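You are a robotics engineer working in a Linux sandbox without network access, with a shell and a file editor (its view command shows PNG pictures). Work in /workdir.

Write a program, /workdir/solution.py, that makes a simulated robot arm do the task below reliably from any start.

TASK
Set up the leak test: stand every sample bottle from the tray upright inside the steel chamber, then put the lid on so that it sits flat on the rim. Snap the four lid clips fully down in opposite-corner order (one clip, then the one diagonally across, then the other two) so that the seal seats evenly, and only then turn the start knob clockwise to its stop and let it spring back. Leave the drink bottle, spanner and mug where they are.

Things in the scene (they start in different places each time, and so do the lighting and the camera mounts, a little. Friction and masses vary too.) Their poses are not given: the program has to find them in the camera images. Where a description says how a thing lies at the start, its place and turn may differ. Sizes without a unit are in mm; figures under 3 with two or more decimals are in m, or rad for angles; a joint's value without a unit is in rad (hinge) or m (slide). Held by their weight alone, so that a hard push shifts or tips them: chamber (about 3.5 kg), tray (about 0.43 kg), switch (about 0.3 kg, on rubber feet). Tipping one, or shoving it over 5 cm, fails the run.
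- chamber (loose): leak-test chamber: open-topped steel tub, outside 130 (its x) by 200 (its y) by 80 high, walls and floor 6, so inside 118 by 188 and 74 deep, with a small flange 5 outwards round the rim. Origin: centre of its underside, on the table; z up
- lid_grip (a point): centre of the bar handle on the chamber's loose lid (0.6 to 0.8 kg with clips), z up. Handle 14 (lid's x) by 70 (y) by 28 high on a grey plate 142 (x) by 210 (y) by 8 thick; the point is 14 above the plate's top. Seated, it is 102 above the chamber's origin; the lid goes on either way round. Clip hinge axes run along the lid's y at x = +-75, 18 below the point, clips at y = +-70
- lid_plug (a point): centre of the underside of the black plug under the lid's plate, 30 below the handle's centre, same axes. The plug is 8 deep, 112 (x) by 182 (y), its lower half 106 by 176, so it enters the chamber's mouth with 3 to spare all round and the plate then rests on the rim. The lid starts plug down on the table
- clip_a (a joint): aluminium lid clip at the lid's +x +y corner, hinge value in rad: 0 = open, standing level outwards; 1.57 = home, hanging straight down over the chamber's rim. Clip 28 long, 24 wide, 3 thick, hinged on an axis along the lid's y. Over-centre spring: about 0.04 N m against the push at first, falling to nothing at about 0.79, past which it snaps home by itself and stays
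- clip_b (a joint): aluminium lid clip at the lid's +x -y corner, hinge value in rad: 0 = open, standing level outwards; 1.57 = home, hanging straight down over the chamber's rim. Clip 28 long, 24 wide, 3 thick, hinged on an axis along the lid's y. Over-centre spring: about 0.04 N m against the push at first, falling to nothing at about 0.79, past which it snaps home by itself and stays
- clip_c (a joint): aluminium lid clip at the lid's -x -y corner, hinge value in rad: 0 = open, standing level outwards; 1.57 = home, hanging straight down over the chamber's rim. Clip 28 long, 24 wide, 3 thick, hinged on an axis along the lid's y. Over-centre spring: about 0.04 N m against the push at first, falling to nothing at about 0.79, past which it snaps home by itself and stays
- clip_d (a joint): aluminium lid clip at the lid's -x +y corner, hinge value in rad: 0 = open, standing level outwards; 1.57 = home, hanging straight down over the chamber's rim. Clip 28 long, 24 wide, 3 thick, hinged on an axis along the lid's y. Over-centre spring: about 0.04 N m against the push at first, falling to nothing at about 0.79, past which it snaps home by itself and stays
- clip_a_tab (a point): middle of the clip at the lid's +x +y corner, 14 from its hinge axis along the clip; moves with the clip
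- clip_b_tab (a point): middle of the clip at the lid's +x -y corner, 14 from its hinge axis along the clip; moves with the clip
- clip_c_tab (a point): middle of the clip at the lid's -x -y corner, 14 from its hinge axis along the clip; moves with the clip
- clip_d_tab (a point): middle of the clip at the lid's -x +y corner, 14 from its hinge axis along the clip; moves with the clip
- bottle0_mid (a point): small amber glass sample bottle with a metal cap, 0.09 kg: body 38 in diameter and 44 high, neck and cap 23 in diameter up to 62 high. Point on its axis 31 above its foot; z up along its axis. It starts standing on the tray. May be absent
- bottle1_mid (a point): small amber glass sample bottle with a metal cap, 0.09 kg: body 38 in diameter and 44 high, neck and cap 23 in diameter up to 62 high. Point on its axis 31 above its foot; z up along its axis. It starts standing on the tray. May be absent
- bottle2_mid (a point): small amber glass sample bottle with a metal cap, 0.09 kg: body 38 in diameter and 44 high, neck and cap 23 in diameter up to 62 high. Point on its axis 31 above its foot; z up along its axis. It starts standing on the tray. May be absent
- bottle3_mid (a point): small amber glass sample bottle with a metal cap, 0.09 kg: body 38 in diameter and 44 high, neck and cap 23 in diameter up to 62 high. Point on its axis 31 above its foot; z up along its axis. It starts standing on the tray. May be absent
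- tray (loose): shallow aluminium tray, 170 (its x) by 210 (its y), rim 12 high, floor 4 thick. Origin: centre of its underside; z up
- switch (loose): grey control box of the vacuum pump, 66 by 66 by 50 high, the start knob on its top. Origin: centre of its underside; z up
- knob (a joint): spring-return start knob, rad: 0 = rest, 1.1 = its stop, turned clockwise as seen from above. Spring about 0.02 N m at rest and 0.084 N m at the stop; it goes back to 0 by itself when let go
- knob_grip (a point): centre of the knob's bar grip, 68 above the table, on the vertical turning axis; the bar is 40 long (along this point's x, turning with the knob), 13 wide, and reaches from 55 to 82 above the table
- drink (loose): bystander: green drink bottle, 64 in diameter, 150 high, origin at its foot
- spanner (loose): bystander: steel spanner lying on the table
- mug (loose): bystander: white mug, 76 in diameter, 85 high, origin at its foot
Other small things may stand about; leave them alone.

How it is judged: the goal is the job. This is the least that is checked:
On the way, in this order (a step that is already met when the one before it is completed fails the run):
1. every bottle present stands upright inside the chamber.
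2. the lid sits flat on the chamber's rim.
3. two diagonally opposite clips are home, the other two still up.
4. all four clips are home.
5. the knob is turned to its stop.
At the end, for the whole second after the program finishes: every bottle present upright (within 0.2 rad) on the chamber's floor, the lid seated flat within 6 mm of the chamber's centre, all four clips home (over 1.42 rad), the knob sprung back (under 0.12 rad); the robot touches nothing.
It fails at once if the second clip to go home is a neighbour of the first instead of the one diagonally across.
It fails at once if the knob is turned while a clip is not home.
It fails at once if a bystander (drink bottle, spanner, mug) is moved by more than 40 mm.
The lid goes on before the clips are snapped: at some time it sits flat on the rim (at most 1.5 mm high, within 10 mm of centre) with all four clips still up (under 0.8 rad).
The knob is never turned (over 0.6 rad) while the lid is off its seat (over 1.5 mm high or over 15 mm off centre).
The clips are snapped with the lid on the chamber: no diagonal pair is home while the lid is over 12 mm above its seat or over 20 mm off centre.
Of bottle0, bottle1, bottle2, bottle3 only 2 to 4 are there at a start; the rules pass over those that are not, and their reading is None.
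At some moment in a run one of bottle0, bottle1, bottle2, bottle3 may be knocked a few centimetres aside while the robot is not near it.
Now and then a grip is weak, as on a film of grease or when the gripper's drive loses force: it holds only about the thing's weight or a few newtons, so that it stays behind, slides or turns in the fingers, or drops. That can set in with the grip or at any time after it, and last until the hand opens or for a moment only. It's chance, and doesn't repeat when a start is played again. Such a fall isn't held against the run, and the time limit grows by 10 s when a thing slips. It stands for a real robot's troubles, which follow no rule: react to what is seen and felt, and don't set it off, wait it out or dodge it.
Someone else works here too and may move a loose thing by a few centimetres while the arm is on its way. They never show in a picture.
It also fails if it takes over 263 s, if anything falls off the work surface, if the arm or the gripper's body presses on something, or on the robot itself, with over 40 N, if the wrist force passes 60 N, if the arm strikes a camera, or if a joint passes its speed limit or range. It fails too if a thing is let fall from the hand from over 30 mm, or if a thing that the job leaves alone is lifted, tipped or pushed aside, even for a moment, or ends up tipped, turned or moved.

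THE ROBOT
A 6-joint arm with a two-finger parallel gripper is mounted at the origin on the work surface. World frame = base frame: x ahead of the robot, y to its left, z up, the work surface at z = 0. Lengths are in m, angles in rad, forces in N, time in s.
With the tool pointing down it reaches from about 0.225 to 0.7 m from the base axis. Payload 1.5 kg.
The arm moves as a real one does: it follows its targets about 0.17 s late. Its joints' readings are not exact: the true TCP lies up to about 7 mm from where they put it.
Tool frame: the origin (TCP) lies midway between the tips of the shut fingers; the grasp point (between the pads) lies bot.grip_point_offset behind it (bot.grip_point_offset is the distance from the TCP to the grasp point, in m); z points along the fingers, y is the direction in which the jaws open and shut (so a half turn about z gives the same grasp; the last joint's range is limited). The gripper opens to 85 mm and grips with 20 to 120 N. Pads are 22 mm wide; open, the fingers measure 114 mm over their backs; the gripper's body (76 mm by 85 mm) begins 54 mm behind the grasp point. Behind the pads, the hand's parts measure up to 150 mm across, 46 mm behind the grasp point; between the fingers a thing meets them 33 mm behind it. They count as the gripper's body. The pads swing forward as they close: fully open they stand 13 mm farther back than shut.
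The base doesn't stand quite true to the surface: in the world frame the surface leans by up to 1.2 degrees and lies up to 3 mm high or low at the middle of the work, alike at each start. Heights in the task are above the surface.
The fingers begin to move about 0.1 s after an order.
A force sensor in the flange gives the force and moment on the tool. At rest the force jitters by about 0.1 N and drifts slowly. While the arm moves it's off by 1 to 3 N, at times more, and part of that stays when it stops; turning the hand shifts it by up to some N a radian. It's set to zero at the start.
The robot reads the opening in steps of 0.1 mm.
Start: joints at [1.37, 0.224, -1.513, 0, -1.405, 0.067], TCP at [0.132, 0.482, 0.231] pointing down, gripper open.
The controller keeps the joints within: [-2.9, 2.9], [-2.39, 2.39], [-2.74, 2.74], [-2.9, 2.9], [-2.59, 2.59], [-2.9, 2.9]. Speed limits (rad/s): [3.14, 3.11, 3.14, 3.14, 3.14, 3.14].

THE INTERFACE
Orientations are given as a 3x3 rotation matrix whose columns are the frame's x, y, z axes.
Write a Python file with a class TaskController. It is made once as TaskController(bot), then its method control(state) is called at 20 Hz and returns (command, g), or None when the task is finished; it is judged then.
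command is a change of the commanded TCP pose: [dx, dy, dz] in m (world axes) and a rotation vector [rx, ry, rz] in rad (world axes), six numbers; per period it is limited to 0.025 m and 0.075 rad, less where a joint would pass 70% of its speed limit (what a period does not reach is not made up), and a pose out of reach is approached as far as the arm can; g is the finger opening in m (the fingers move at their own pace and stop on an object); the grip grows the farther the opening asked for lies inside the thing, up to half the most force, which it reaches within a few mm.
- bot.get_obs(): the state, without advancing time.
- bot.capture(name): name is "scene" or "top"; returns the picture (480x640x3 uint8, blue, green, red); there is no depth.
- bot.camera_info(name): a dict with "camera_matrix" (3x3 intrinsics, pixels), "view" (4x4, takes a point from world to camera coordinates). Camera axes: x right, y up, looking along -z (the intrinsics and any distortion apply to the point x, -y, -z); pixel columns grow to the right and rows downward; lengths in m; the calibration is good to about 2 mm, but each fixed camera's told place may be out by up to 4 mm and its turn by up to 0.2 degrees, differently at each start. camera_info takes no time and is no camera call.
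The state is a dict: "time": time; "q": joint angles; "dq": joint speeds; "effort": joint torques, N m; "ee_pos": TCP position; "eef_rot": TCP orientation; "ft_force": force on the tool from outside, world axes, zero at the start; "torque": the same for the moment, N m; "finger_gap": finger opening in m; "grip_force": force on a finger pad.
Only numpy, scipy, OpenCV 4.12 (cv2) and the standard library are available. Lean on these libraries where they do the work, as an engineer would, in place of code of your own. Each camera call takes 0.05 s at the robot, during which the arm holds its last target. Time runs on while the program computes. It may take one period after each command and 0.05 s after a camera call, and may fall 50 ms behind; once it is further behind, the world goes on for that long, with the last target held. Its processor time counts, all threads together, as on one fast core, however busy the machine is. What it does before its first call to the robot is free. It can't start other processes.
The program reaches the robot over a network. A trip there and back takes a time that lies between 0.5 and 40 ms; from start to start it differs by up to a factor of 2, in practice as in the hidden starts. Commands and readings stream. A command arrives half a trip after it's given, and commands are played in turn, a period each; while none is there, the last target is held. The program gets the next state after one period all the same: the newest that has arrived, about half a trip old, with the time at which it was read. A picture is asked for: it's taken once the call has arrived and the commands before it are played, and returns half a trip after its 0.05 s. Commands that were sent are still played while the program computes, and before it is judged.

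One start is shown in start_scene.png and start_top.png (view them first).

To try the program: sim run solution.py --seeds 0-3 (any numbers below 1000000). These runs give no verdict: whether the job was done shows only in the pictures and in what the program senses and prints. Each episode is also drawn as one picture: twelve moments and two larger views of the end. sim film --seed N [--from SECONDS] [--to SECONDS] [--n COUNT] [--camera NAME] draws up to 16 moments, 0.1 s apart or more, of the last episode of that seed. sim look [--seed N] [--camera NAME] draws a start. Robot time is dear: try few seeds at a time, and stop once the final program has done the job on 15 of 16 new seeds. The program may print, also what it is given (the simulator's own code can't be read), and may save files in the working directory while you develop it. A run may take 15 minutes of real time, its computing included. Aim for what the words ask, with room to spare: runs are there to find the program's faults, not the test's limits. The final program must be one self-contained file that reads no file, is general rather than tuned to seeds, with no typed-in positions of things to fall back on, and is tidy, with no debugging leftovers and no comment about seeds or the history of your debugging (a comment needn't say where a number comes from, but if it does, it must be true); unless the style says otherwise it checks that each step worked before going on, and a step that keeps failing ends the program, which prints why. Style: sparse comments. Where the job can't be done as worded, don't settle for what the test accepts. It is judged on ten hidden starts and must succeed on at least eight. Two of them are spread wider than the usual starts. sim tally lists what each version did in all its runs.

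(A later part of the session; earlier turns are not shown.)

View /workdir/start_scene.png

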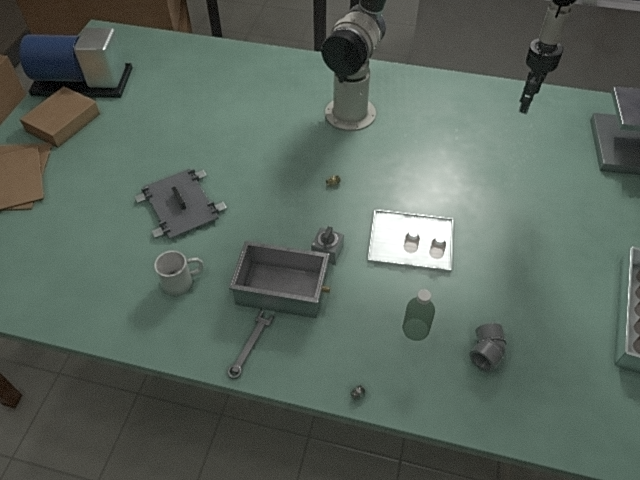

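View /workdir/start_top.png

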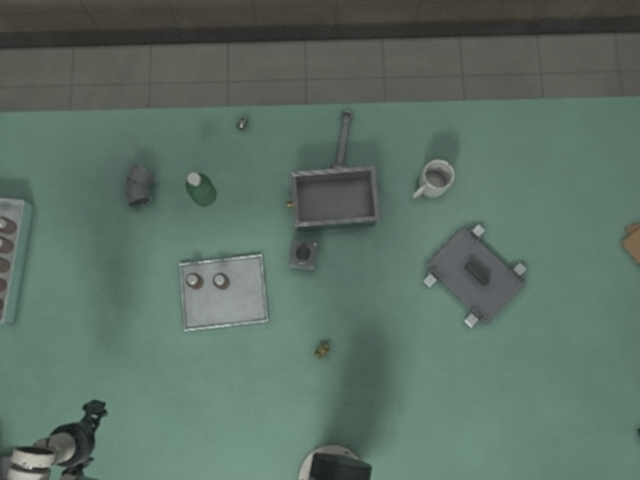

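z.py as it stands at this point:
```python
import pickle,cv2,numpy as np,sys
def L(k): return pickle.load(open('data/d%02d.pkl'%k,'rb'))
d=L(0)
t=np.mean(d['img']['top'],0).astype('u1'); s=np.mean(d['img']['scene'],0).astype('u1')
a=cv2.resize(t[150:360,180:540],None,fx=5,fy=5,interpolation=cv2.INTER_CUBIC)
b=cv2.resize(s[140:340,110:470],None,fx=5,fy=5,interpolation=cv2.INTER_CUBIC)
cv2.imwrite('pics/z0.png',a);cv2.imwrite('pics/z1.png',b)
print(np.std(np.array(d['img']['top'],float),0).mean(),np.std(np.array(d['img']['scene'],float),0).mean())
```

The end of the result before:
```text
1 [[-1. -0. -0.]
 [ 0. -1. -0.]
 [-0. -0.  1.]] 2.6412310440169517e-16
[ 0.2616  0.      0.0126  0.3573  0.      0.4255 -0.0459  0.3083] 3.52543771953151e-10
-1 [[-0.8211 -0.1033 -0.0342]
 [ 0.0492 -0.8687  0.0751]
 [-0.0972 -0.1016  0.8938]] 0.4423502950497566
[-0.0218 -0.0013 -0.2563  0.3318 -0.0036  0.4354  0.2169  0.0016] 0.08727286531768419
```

```bash
cd /workdir; cat > vis.py <<'E'
"""Leak test: bottles into the chamber, lid on, clips home, start knob turned.

Things are found by matching the outlines of their 3D models in both cameras. The cameras and the
table are first tied to the arm's own readings by looking at the hand and touching three things.
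"""
import itertools
from collections import namedtuple

import cv2
import numpy as np
from scipy.optimize import least_squares
from scipy.spatial.transform import Rotation

cv2.setNumThreads(1)

RIM, CHAMBER_FLOOR, TRAY_FLOOR = 0.080, 0.006, 0.004
PLATE_TOP, HANDLE_TOP, HINGE = 0.016, 0.044, 0.012  # above the underside of the lid's plug
SEAT = RIM - 0.008
BOTTLE_R, BOTTLE_H, CAP_R, SHOULDER = 0.019, 0.062, 0.0115, 0.044
CLIPS = [(1, 1), (-1, -1), (1, -1), (-1, 1)]


# ---------------------------------------------------------------- geometry

def rot(vector):
    return Rotation.from_rotvec(vector).as_matrix()


def frame(p=(0, 0, 0), turn=(0, 0, 0)):
    T = np.eye(4)
    T[:3, :3], T[:3, 3] = rot(turn), p
    return T


def apply(T, points):
    return np.asarray(points, float) @ T[:3, :3].T + T[:3, 3]


def local(T, points):
    return (np.asarray(points, float) - T[:3, 3]) @ T[:3, :3]


def yaw_of(T):
    return np.arctan2(T[1, 0], T[0, 0])


def wrap(angle, period=2 * np.pi):
    return (angle + period / 2) % period - period / 2


def apart(A, B):
    return np.linalg.norm(A[:2, 3] - B[:2, 3])


def grid(*axes):
    return np.array(list(itertools.product(*axes)), float)


def span(half, step):
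    n = int(round(half / step))
    return np.arange(-n, n + 1) * step


def box(hx, hy, z0, z1, x=0.0, y=0.0):
    return grid((x - hx, x + hx), (y - hy, y + hy), (z0, z1))


def cylinder(r, z0, z1):
    a = np.linspace(0, 2 * np.pi, 20, endpoint=False)
    return np.vstack([np.c_[r * np.cos(a), r * np.sin(a), np.full(20, z)] for z in (z0, z1)])


def link(a, b, radius, hx):
    """A finger link: a rounded bar between two (y, z) points of the tool frame."""
    t = np.linspace(0, 2 * np.pi, 8, endpoint=False)
    return np.array([(x, y + radius * np.cos(u), z + radius * np.sin(u))
                     for x in (-hx, hx) for y, z in (a, b) for u in t])


def arm_points(q):
    """Shoulder, elbow, forearm end, wrist centre and TCP."""
    upper = rot([0, 0, q[0]]) @ rot([0, q[1], 0])
    fore = upper @ rot([0, -q[2], 0]) @ rot([0, 0, q[3]])
    return np.cumsum([[0, 0, 0.2616], upper @ [0, 0.0126, 0.3573], fore @ [0, 0, 0.4255],
                      fore @ [0, -0.0459, 0], fore @ rot([0, -q[4], 0]) @ [0, 0, 0.3083]], axis=0)


# ---------------------------------------------------------------- models

# A convex part. `cue` weighs what is expected on stepping out of its outline: brighter, any change
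# of brightness, greener, more amber. `behind` lists the parts that hide or merge with its outline.
Part = namedtuple("Part", "corners cue behind", defaults=((),))
GREY, DARK, AMBER = (0, 0.5, 1, 0), (1, 0, 0, 0), (0.6, 0, 0, -1)


def clip_part(sx, sy):
    return Part(box(0.012, 0.012, HINGE - 0.0015, HINGE + 0.0015, 0.091 * sx, 0.070 * sy), (0, 1, 0.5, 0))


def shut_hand():
    shapes = [box(0.011, 0.0135, -0.045, -0.006), box(0.011, 0.007, -0.01, 0), cylinder(0.0375, -0.17, -0.11)]
    for s in (1, -1):
        shapes += [link((0.0255 * s, -0.051), (0.0556 * s, -0.0883), 0.006, 0.011),
                   link((0.0306 * s, -0.1077), (0.0556 * s, -0.0883), 0.006, 0.011),
                   link((0.0075 * s, -0.0445), (0.0255 * s, -0.051), 0.006, 0.0135),
                   link((0.0075 * s, -0.0445), (0.0132 * s, -0.1017), 0.006, 0.0195)]
    shapes.append(box(0.011, 0.03, -0.11, -0.06))
    shapes.append(cylinder(0.036, -0.30, -0.16))
    every = range(len(shapes))
    return [Part(c, DARK if i < len(shapes) - 2 else None, [j for j in every if j != i])
            for i, c in enumerate(shapes)]


CHAMBER = [Part(box(0.070, 0.105, RIM - 0.003, RIM), GREY), Part(box(0.059, 0.094, RIM, RIM), DARK)]
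LID = [Part(box(0.071, 0.105, 0.008, PLATE_TOP), GREY, (6, 7, 8, 9)),
       Part(box(0.007, 0.035, PLATE_TOP, HANDLE_TOP), DARK)]
LID += [clip_part(*c) for c in CLIPS]
LID += [Part(box(0.020, 0.019, 0.008, 0.024, 0.080 * sx, 0.070 * sy), None) for sx, sy in CLIPS]
TRAY = [Part(box(0.085, 0.105, 0, 0.012), GREY)]
BOTTLE = [Part(cylinder(BOTTLE_R, 0, SHOULDER - 0.002), AMBER, (1,)),
          Part(cylinder(CAP_R, 0.050, BOTTLE_H), (-0.6, 0.4, 0, 0.6))]
SWITCH = [Part(box(0.033, 0.033, 0, 0.050), GREY, (2,)), Part(cylinder(0.017, 0.052, 0.057), DARK, (2,)),
          Part(box(0.020, 0.0065, 0.055, 0.082), (0.7, 0.3, 0, 0), (1,))]
HAND = shut_hand()


# ---------------------------------------------------------------- vision

class Camera:
    def __init__(self, info):
        self.K = np.array(info["camera_matrix"], float)
        self.told = np.diag([1.0, -1, -1, 1]) @ np.array(info["view"], float)
        self.correct(np.zeros(6))

    def correct(self, error):
        self.view = frame(error[:3], error[3:]) @ self.told
        self.matrix = self.K @ self.view[:3]
        self.centre = local(self.view, [0, 0, 0])

    def project(self, points):
        u = np.asarray(points) @ self.matrix[:, :3].T + self.matrix[:, 3]
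        return u[..., :2] / u[..., 2:]

    def on_level(self, pixels, z):
        rays = np.c_[pixels, np.ones(len(pixels))] @ np.linalg.inv(self.matrix[:, :3]).T
        return self.centre + rays * ((z - self.centre[2]) / rays[:, 2:])


def sample(image, pixels):
    pixels = np.asarray(pixels, np.float32)
    return cv2.remap(image, pixels if pixels.ndim == 3 else pixels[None], None, cv2.INTER_LINEAR)


def inside(hull, pixels, margin):
    side = np.roll(hull, -1, 0) - hull
    out = np.c_[side[:, 1], -side[:, 0]] / (np.linalg.norm(side, axis=1)[:, None] + 1e-9)
    return (pixels @ out.T - (hull * out).sum(1)).max(1) < margin


class Picture:
    """One camera's picture as brightness, greenness and amberness, with the arm masked out."""

    def __init__(self, camera, image, q=None):
        self.camera = camera
        b, g, r = cv2.split(cv2.GaussianBlur(image.astype(np.float32), (0, 0), 0.6))
        light = (b + g + r) / 3
        self.green, self.amber = (g - r) / (light + 10), (r - b) / (light + 10)
        self.light = light / np.median(light[::8, ::8])
        self.layers = cv2.merge([self.light / 0.12, self.green / 0.04, self.amber / 0.04])
        self.slopes = {}
        self.hidden = np.zeros(light.shape, np.uint8)
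        if q is not None:
            self.hide_arm(q)

    def hide(self, points):
        hull = cv2.convexHull(np.round(self.camera.project(points)).astype(np.int32))
        cv2.fillConvexPoly(self.hidden, hull, 1)

    def hide_arm(self, q):
        shoulder, elbow, fore, wrist, tcp = arm_points(q)
        ball = grid(*[(-1, 0, 1)] * 3)
        ball /= np.maximum(np.linalg.norm(ball, axis=1), 1)[:, None]
        palm, knuckle, pad = (tcp + (wrist - tcp) * u for u in (0.35, 0.27, 0.05))
        for a, b, r in ((shoulder * 0, shoulder, 0.09), (shoulder, elbow, 0.09), (elbow, fore, 0.06),
                        (wrist, 2.2 * fore - 1.2 * wrist, 0.055), (wrist, palm, 0.05),
                        (knuckle, knuckle, 0.065), (knuckle, pad, 0.025)):
            self.hide(np.vstack([a + r * ball, b + r * ball]))

    def slope(self, blur):
        if blur not in self.slopes:
            smooth = cv2.GaussianBlur(self.layers, (0, 0), blur) if blur else self.layers
            self.slopes[blur] = [cv2.Sobel(smooth, -1, dx, 1 - dx, scale=(1 + blur / 2) / 8) for dx in (1, 0)]
        return self.slopes[blur]

    def outline(self, model, T, spacing):
        """Points of the model's outline (in its own frame), their image normals and cues."""
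        hulls = []
        for part in model:
            pixels = self.camera.project(apply(T, part.corners))
            order = cv2.convexHull(pixels.astype(np.float32), returnPoints=False)[:, 0]
            hulls.append((pixels[order], part.corners[order]))
        found = []
        for part, (pixels, corners) in zip(model, hulls):
            if part.cue is None:
                continue
            side = np.roll(pixels, -1, 0) - pixels
            length = np.linalg.norm(side, axis=1)
            end = np.cumsum(length)
            at = np.arange(spacing / 2, end[-1], spacing)
            i = np.searchsorted(end, at)
            back = ((end[i] - at) / length[i])[:, None]
            j = (i + 1) % len(pixels)
            where = pixels[j] - back * side[i]
            keep = np.ones(len(at), bool)
            for other in part.behind:
                keep &= ~inside(hulls[other][0], where, 0.5)
            found.append(np.c_[corners[j] + back * (corners[i] - corners[j]),
                               side[i, 1] / length[i], -side[i, 0] / length[i],
                               np.tile(part.cue, (len(at), 1))][keep])
        return np.vstack(found).astype(np.float32)

    def match(self, model, poses, blur, around):
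        """For each pose near `around`: the summed edge evidence, and the weight of what is in view."""
        edge = self.outline(model, around, 1.5 + 1.5 * blur)
        P = (self.camera.matrix @ poses).astype(np.float32)
        u = edge[:, :3] @ P[:, :, :3].transpose(0, 2, 1) + P[:, None, :, 3]
        pixels = u[..., :2] / u[..., 2:]
        gx, gy = (sample(g, pixels) for g in self.slope(blur))
        d = gx * edge[:, 3:4] + gy * edge[:, 4:5]
        d /= np.sqrt(1 + d * d)
        evidence = (d * edge[:, [5, 7, 8]]).sum(2) + np.abs(d[..., 0]) * edge[:, 6]
        seen = 1.0 - sample(self.hidden, pixels)
        return (evidence * seen).sum(1), seen @ np.abs(edge[:, 5:]).sum(1), np.abs(edge[:, 5:]).sum()


def scores(pictures, model, poses, blur=0, around=None):
    """How well each pose fits the pictures, from about 0 (not at all) to 1."""
    around = poses[0] if around is None else around
    evidence, seen, whole = (sum(x) for x in zip(*(p.match(model, poses, blur, around) for p in pictures)))
    return evidence / np.maximum(seen, 0.3 * whole)


def nudged(T, moves):
    """T moved by each row of (x, y, z, rx, ry, rz), given in its own frame."""
    D = np.tile(np.eye(4), (len(moves), 1, 1))
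    D[:, :3, :3], D[:, :3, 3] = rot(moves[:, 3:]), moves[:, :3]
    return T @ D


FLAT, SLIDE, FREE = (0, 1, 5), (0, 1), (0, 1, 2, 3, 4, 5)


def fit(pictures, model, T, axes=FLAT, reach=0.006, twist=0.0):
    """The best pose within `reach` and `twist` of T, and its score."""
    size = max(np.linalg.norm(part.corners[:, :2], axis=1).max() for part in model)
    if reach > 0.006:
        best = -np.inf
        shifts = grid(span(reach, 0.004), span(reach, 0.004), *[[0]] * 4)
        for turn in span(twist, min(0.008 / size, 0.2)):
            start = T @ frame(turn=(0, 0, turn))
            poses = nudged(start, shifts)
            s = scores(pictures, model, poses, 1.2, start)
            if s.max() > best:
                best, pose = s.max(), poses[s.argmax()]
        T = pose
    moves = np.zeros((3 ** len(axes), 6))
    moves[:, axes] = grid(*[(0, -1, 1)] * len(axes))
    moves = moves[np.abs(moves).sum(1) <= 3] * ([1] * 3 + [1 / size] * 3)
    for step, blur in ((0.002, 1.2), (0.001, 0), (0.0003, 0)):
        around = T
        for _ in range(8):
            poses = nudged(T, moves * step)
            s = scores(pictures, model, poses, blur, around)
            T = poses[s.argmax()]
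            if s.argmax() == 0:
                break
    return T, s.max()


class World:
    """The cameras and the table in the frame of the arm's readings."""

    def __init__(self, bot):
        self.cameras = [Camera(bot.camera_info(name)) for name in ("top", "scene")]
        self.plane = np.zeros(3)
        self.pairs, self.hands, self.touches = [], [], []

    def level(self, xy):
        return self.plane @ [1, xy[0] - 0.45, xy[1]]

    def pose(self, xy, yaw=0.0, height=0.0):
        table = frame([xy[0], xy[1], self.level(xy)], [self.plane[2], -self.plane[1], 0])
        return table @ frame([0, 0, height], [0, 0, yaw])

    def height(self, p):
        return p[2] - self.level(p)

    def calibrate(self):
        """Adjust cameras and table to the things seen by both cameras, the hand and the touches."""
        prior = np.array(2 * ([0.003] * 3 + [0.003] * 3) + [0.005, 0.015, 0.015])

        def residuals(x):
            e = x[:15] * prior
            self.cameras[0].correct(e[:6])
            self.cameras[1].correct(e[6:12])
            self.plane = e[12:]
            r = [x[:15]]
            for (pixels, h), xy in zip(self.pairs, x[15:].reshape(-1, 2)):
                r += [(c.project([*xy, self.level(xy) + h]) - u) / 0.3 for c, u in zip(self.cameras, pixels)]
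            r += [(self.cameras[1].project(p) - u) / 0.4 for p, u in self.hands]
            r += [[(self.height(p) - h) / 0.0004] for p, h in self.touches]
            return np.concatenate(r)

        start = [self.cameras[0].on_level(pixels[:1], h)[0, :2] for pixels, h in self.pairs]
        x = least_squares(residuals, np.r_[np.zeros(15), np.ravel(start)], x_scale="jac").x
        return residuals(x)

    def grey_map(self, top):
        table = np.median(top.green[top.green > 0.12])
        return ((top.green < 0.55 * table) & (top.hidden == 0)).astype(np.uint8), table

    def search(self, pictures, model, radii, height, lift=0.0, ignore=()):
        """Candidates for a thing that is a grey patch, `radii` in half width, in the top picture."""
        top, scene = pictures
        grey = self.grey_map(top)[0]
        for T, other in ignore:
            for part in other:
                pixels = np.round(top.camera.project(apply(T, part.corners))).astype(np.int32)
                cv2.fillConvexPoly(grey, cv2.convexHull(pixels), 0)
        metre = top.camera.K[0, 0] / (top.camera.centre[2] - height)
        depth = cv2.GaussianBlur(cv2.distanceTransform(grey, cv2.DIST_L2, 5), (0, 0), 1) / metre
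        _, _, _, centres = cv2.connectedComponentsWithStats((depth > radii[0]).astype(np.uint8))
        found = []
        for p, pixel in zip(top.camera.on_level(centres[1:], height), centres[1:]):
            if 0.15 < np.hypot(*p[:2]) < 0.80 and p[0] > 0.05 and sample(depth, [pixel])[0, 0] < radii[1]:
                T, first = fit([top], model, self.pose(p, 0, lift), reach=0.016, twist=np.pi / 2)
                S, second = fit([scene], model, T, reach=0.02)
                found.append(((first + second) / 2, T, S))
        return sorted(found, key=lambda f: -f[0])
E
cat > dev.py <<'E'
import pickle,numpy as np,cv2,time
np.set_printoptions(suppress=True,linewidth=200,precision=4)
class Bot:
    def __init__(s,info): s.i=info
    def camera_info(s,n): return s.i[n]
def crop(V,pic,img,model,T,r=60,k=4,z=.03,draw=True,gamma=.7):
    c=np.round(pic.camera.project(V.apply(T,[0,0,z]))).astype(int)
    im=cv2.copyMakeBorder(img,200,200,200,200,0)[c[1]+200-r:c[1]+200+r,c[0]+200-r:c[0]+200+r]
    im=cv2.resize((255*(im/255.)**gamma).astype('u1'),None,fx=k,fy=k,interpolation=cv2.INTER_CUBIC)
    if draw:
      for u in pic.camera.project(V.apply(T,pic.outline(model,T,1.5)[:,:3])):
        cv2.circle(im,tuple(np.round(((u-c+r+.5)*k-.5)*8).astype(int).tolist()),6,(0,0,255),-1,cv2.LINE_AA,3)
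    return im
def sheet(name,T,n):
    T=T+[T[0]*0]*(-len(T)%n);cv2.imwrite('pics/'+name,np.vstack([np.hstack(T[i:i+n]) for i in range(0,len(T),n)]))
E
cat > t1.py <<'E'
from dev import *
import vis as V
from vis import *
ims=[];sw=[]
for k in range(16):
    d=pickle.load(open('data/d%02d.pkl'%k,'rb'));W=World(Bot(d['info']));t=time.process_time()
    I=[d['img'][n][0] for n in('top','scene')]
    P=[Picture(c,i,d['obs']['q']) for c,i in zip(W.cameras,I)]
    out=[];R=[]
    for n,m,rad,h in(('ch',CHAMBER,(.055,.1),.08),('lid',LID,(.055,.1),.016),('tray',TRAY,(.055,.1),.01),('sw',SWITCH,(.022,.045),.04)):
        f=W.search(P,m,rad,h,ignore=[(r[1],r[0]) for r in R]);_,T,S=f[0];R.append((m,T,S))
        out.append(f"{n} {[round(float(x[0]),2) for x in f]} {T[:2,3].round(3)} {yaw_of(T):.2f} d{((S-T)[:2,3]*1e3).round(1)} {yaw_of(S)-yaw_of(T):.3f}")
        W.pairs.append((np.array([c.project(apply(X,[0,0,h])) for c,X in zip(W.cameras,(T,S))]),h))
        if k in(0,5,7) and n!='sw': ims+=[crop(V,p,i,m,X,z=h) for p,i,X in zip(P,I,(T,S))]
        if n=='sw': sw+=[crop(V,p,i,m,X,r=24,k=5,z=h) for p,i,X in zip(P,I,(T,S))]
    r=W.calibrate()
    print(k,' | '.join(out),round(time.process_time()-t,2));print('    ',r[15:].round(1),W.plane)
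sheet('o.png',ims[:16],4);sheet('o2.png',sw,8)
E
python3 t1.py
```

View /workdir/pics/o.png

View /workdir/pics/o2.png

```text
0 ch [0.76, 0.19, 0.15] [ 0.532 -0.123] -0.22 d[-0.4 -0.6] -0.003 | lid [0.6, 0.32] [ 0.444 -0.375] -1.04 d[-3.5 -1.3] -0.004 | tray [0.68] [0.615 0.204] -0.59 d[-3.7  0.4] -0.002 | sw [0.48, 0.33] [0.423 0.153] 0.30 d[ 0.1 -0.7] -0.137 1.0
     [ 0.1 -0.9  0.4 -1.1  0.   0.6 -0.1  0.8 -0.5  0.8 -0.6  0.8  0.3 -0.3  0.4 -0.4] [-0.0013  0.0097 -0.0043]
1 ch [0.61, 0.19, 0.17] [ 0.609 -0.053] -0.13 d[10.3 -2.8] 0.000 | lid [0.56, 0.31] [ 0.462 -0.365] 0.53 d[ 6.  -5.8] -0.013 | tray [0.58] [0.502 0.318] 0.12 d[ 2.1 -6.1] 0.005 | sw [0.48, 0.41] [0.463 0.013] 0.29 d[ 8.2 -3.9] -0.002 0.97
     [-0.5 -0.6 -0.3 -0.9  0.5  0.8  0.3  1.4  0.6  1.   0.3  1.3 -0.6 -1.2 -0.2 -1.8] [-0.0034 -0.0215  0.0055]
2 ch [0.74, 0.17, 0.17] [ 0.648 -0.006] 0.04 d[3.6 3.5] -0.006 | lid [0.65, 0.3] [ 0.445 -0.257] 1.40 d[-0.5  2.8] -0.002 | tray [0.64] [0.444 0.414] -0.00 d[-1.   0.3] -0.002 | sw [0.48, 0.34] [ 0.44  -0.042] -0.23 d[4.2 2.1] 0.107 0.96
     [-0.4 -0.2 -0.4 -0.3 -0.2  1.1 -0.5  1.4  0.3  0.5  0.2  0.6  0.2 -1.3  0.6 -1.7] [-0.0017 -0.0135  0.0013]
3 ch [0.7, 0.28, 0.17] [0.701 0.073] -0.16 d[-1.  -0.1] 0.000 | lid [0.59, 0.34] [0.463 0.279] -0.67 d[-7.6  0.5] 0.005 | tray [0.71] [ 0.535 -0.359] -0.00 d[-10.  -5.] -0.005 | sw [0.5] [ 0.499 -0.008] 0.40 d[-5.4 -1.5] -0.079 0.89
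     [-0.1 -0.3  0.  -0.3 -0.2  0.7 -0.4  0.9  0.3  0.5  0.2  0.8 -0.  -0.9  0.3 -1.2] [ 0.0006 -0.0179 -0.0069]
4 ch [0.74, 0.27, 0.18] [ 0.571 -0.086] -0.18 d[-5.   1.9] -0.002 | lid [0.6, 0.35] [ 0.409 -0.295] 0.74 d[-9.2  0.7] -0.002 | tray [0.68] [0.611 0.353] -0.03 d[-9.3  1.5] -0.002 | sw [0.46, 0.37] [0.421 0.049] -0.21 d[-4.9  1.9] -0.064 0.89
     [-0.1 -0.9  0.1 -1.1  0.1  1.  -0.1  1.6 -0.   0.9 -0.2  1.  -0.1 -1.   0.1 -1.4] [-0.001   0.0017  0.0014]
5 ch [0.64, 0.19, 0.19] [ 0.613 -0.041] -0.10 d[ 3.1 -2. ] 0.002 | lid [0.56, 0.33] [ 0.513 -0.278] -0.48 d[-1.2 -5. ] 0.007 | tray [0.67] [0.604 0.314] 0.09 d[-2.5 -2.5] 0.005 | sw [0.47, 0.38] [0.454 0.08 ] 0.29 d[-1.1 -4.6] -0.120 0.97
     [-0.6 -1.1 -0.3 -1.4  0.4  0.7  0.1  1.2 -0.2  0.8 -0.4  0.8  0.5 -0.5  0.6 -0.4] [-0.0018 -0.0121  0.0019]
6 ch [0.75, 0.19, 0.17] [ 0.657 -0.087] -0.12 d[-1.7  2.9] -0.011 | lid [0.55, 0.37] [0.418 0.297] 0.67 d[-3.4  5.4] -0.012 | tray [0.67] [ 0.495 -0.371] -0.47 d[-11.4   1.3] -0.005 | sw [0.45, 0.34] [0.504 0.052] 0.52 d[-1.2  5.3] -0.013 0.91
     [ 0.5 -0.1  0.5  0.   0.   0.7 -0.1  0.9  0.   0.5 -0.1  0.7 -0.6 -1.2 -0.4 -1.6] [ 0.0001 -0.0201 -0.0127]
7 ch [0.71, 0.22, 0.16] [0.634 0.011] -0.06 d[ 1.5 -3.1] -0.002 | lid [0.59, 0.33] [ 0.585 -0.223] 1.34 d[-1.5 -4.5] 0.002 | tray [0.66] [0.412 0.326] 0.15 d[-5.3 -3.1] 0.007 | sw [0.48] [0.446 0.117] 0.17 d[ 1.7 -2.7] -0.043 0.94
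     [ 0.  -0.6  0.2 -0.6  0.3  0.9  0.1  1.2  0.   1.2 -0.3  1.7 -0.3 -1.6  0.1 -2.2] [-0.0017 -0.0073  0.0023]
8 ch [0.76, 0.2, 0.13] [ 0.622 -0.067] 0.13 d[8.7 0.7] -0.008 | lid [0.62, 0.37] [ 0.428 -0.382] -0.84 d[ 3.7 -1.1] -0.002 | tray [0.63] [0.492 0.362] -0.28 d[ 5.  -0.7] 0.004 | sw [0.46, 0.37] [ 0.424 -0.115] -0.48 d[7.4 1.8] 0.006 0.88
     [ 0.  -0.4  0.2 -0.5  0.6  0.7  0.4  1.3  0.3  0.5  0.2  0.6 -0.9 -0.8 -0.7 -1.5] [-0.0028 -0.0132  0.0011]
9 ch [0.66, 0.25, 0.21] [0.675 0.017] 0.12 d[-2.9  2. ] -0.002 | lid [0.59, 0.36] [ 0.539 -0.299] 0.72 d[-6.  -0.3] 0.005 | tray [0.67] [0.533 0.376] 0.01 d[-8.7  3.2] 0.000 | sw [0.48] [0.446 0.122] 0.40 d[-4.2  2.1] 0.002 0.88
     [-0.  -0.8  0.1 -0.8  0.3  0.8  0.2  1.1 -0.3  1.1 -0.4  1.3 -0.1 -1.1  0.1 -1.5] [-0.0007 -0.0028  0.0024]
10 ch [0.7, 0.2, 0.14] [0.571 0.077] -0.16 d[8.1 1.8] -0.008 | lid [0.6, 0.36] [0.471 0.301] -1.29 d[6.5 1.6] -0.002 | tray [0.68] [ 0.608 -0.235] 0.39 d[0.1 0.7] -0.005 | sw [0.46] [ 0.412 -0.162] 0.30 d[5.8 2.5] 0.056 0.95
     [-0.  -1.4  0.3 -1.7 -0.   0.8 -0.3  1.   0.3  1.  -0.   1.4 -0.2 -0.5 -0.1 -0.8] [-0.0039  0.0073 -0.0077]
11 ch [0.7, 0.19, 0.16] [ 0.678 -0.112] -0.20 d[ 6.9 -4.8] -0.002 | lid [0.58, 0.33] [0.46  0.275] 0.71 d[ 1.2 -5.6] -0.005 | tray [0.65] [ 0.414 -0.238] 0.10 d[-2.2 -7.6] 0.002 | sw [0.44, 0.37] [0.507 0.028] -0.58 d[ 4.2 -4.2] -0.073 1.0
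     [ 0.2 -0.2  0.2 -0.1  0.3  0.4  0.2  0.6  0.2  0.5  0.1  0.8 -0.7 -0.8 -0.5 -1.2] [-0.001  -0.0255 -0.0036]
12 ch [0.66, 0.2, 0.14] [0.585 0.108] -0.14 d[ 8.3 -2.9] -0.008 | lid [0.52, 0.35] [0.456 0.3  ] -0.76 d[ 6.1 -6.2] -0.002 | tray [0.65] [ 0.461 -0.202] 0.49 d[-0.7 -7.2] 0.005 | sw [0.49, 0.4] [ 0.425 -0.008] -0.37 d[ 6.1 -3.9] -0.017 0.87
     [-0.8 -0.5 -0.6 -0.9  0.8  0.7  0.7  1.1  0.7  0.9  0.4  1.6 -0.7 -1.1 -0.4 -1.8] [-0.0028 -0.0147 -0.0125]
13 ch [0.72, 0.26, 0.18] [0.716 0.078] -0.10 d[-4.7 -2.9] -0.008 | lid [0.57, 0.35] [0.512 0.246] 0.16 d[-6.3 -4.8] 0.000 | tray [0.66] [ 0.503 -0.364] 0.08 d[-14.6  -5.2] -0.005 | sw [0.46, 0.35] [0.513 0.054] -0.27 d[-7.7 -5.1] -0.064 0.94
     [-0.5 -0.2 -0.4 -0.3  0.4  0.3  0.3  0.4 -0.4  0.4 -0.5  0.3  0.6 -0.3  0.6 -0.3] [ 0.0017 -0.0157 -0.0132]
14 ch [0.66, 0.25, 0.18] [0.669 0.065] 0.16 d[2.4 2. ] -0.006 | lid [0.52, 0.31] [0.525 0.325] 0.44 d[-0.2  2.1] -0.010 | tray [0.58] [ 0.391 -0.386] -0.76 d[-7.4  0.1] -0.005 | sw [0.45, 0.36] [ 0.541 -0.028] 0.02 d[-3.4  1.8] 0.092 0.91
     [ 0.1 -0.7  0.3 -0.7  0.1  0.   0.1  0.  -0.  -0.1  0.  -0.1 -0.2  0.7 -0.4  0.8] [ 0.     -0.0201 -0.0055]
15 ch [0.67, 0.18, 0.16] [0.617 0.103] -0.20 d[4.6 4.6] -0.008 | lid [0.59, 0.31] [0.46  0.288] 0.96 d[1.1 3.3] -0.007 | tray [0.6] [ 0.513 -0.35 ] 0.42 d[-7.   4.2] 0.002 | sw [0.44, 0.36] [ 0.551 -0.088] -0.36 d[1.8 5.7] 0.024 0.89
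     [ 0.1 -0.2  0.2 -0.2  0.5  0.5  0.4  0.7 -0.1  0.9 -0.3  1.1 -0.6 -1.1 -0.3 -1.6] [-0.0013 -0.0305 -0.0125]
```

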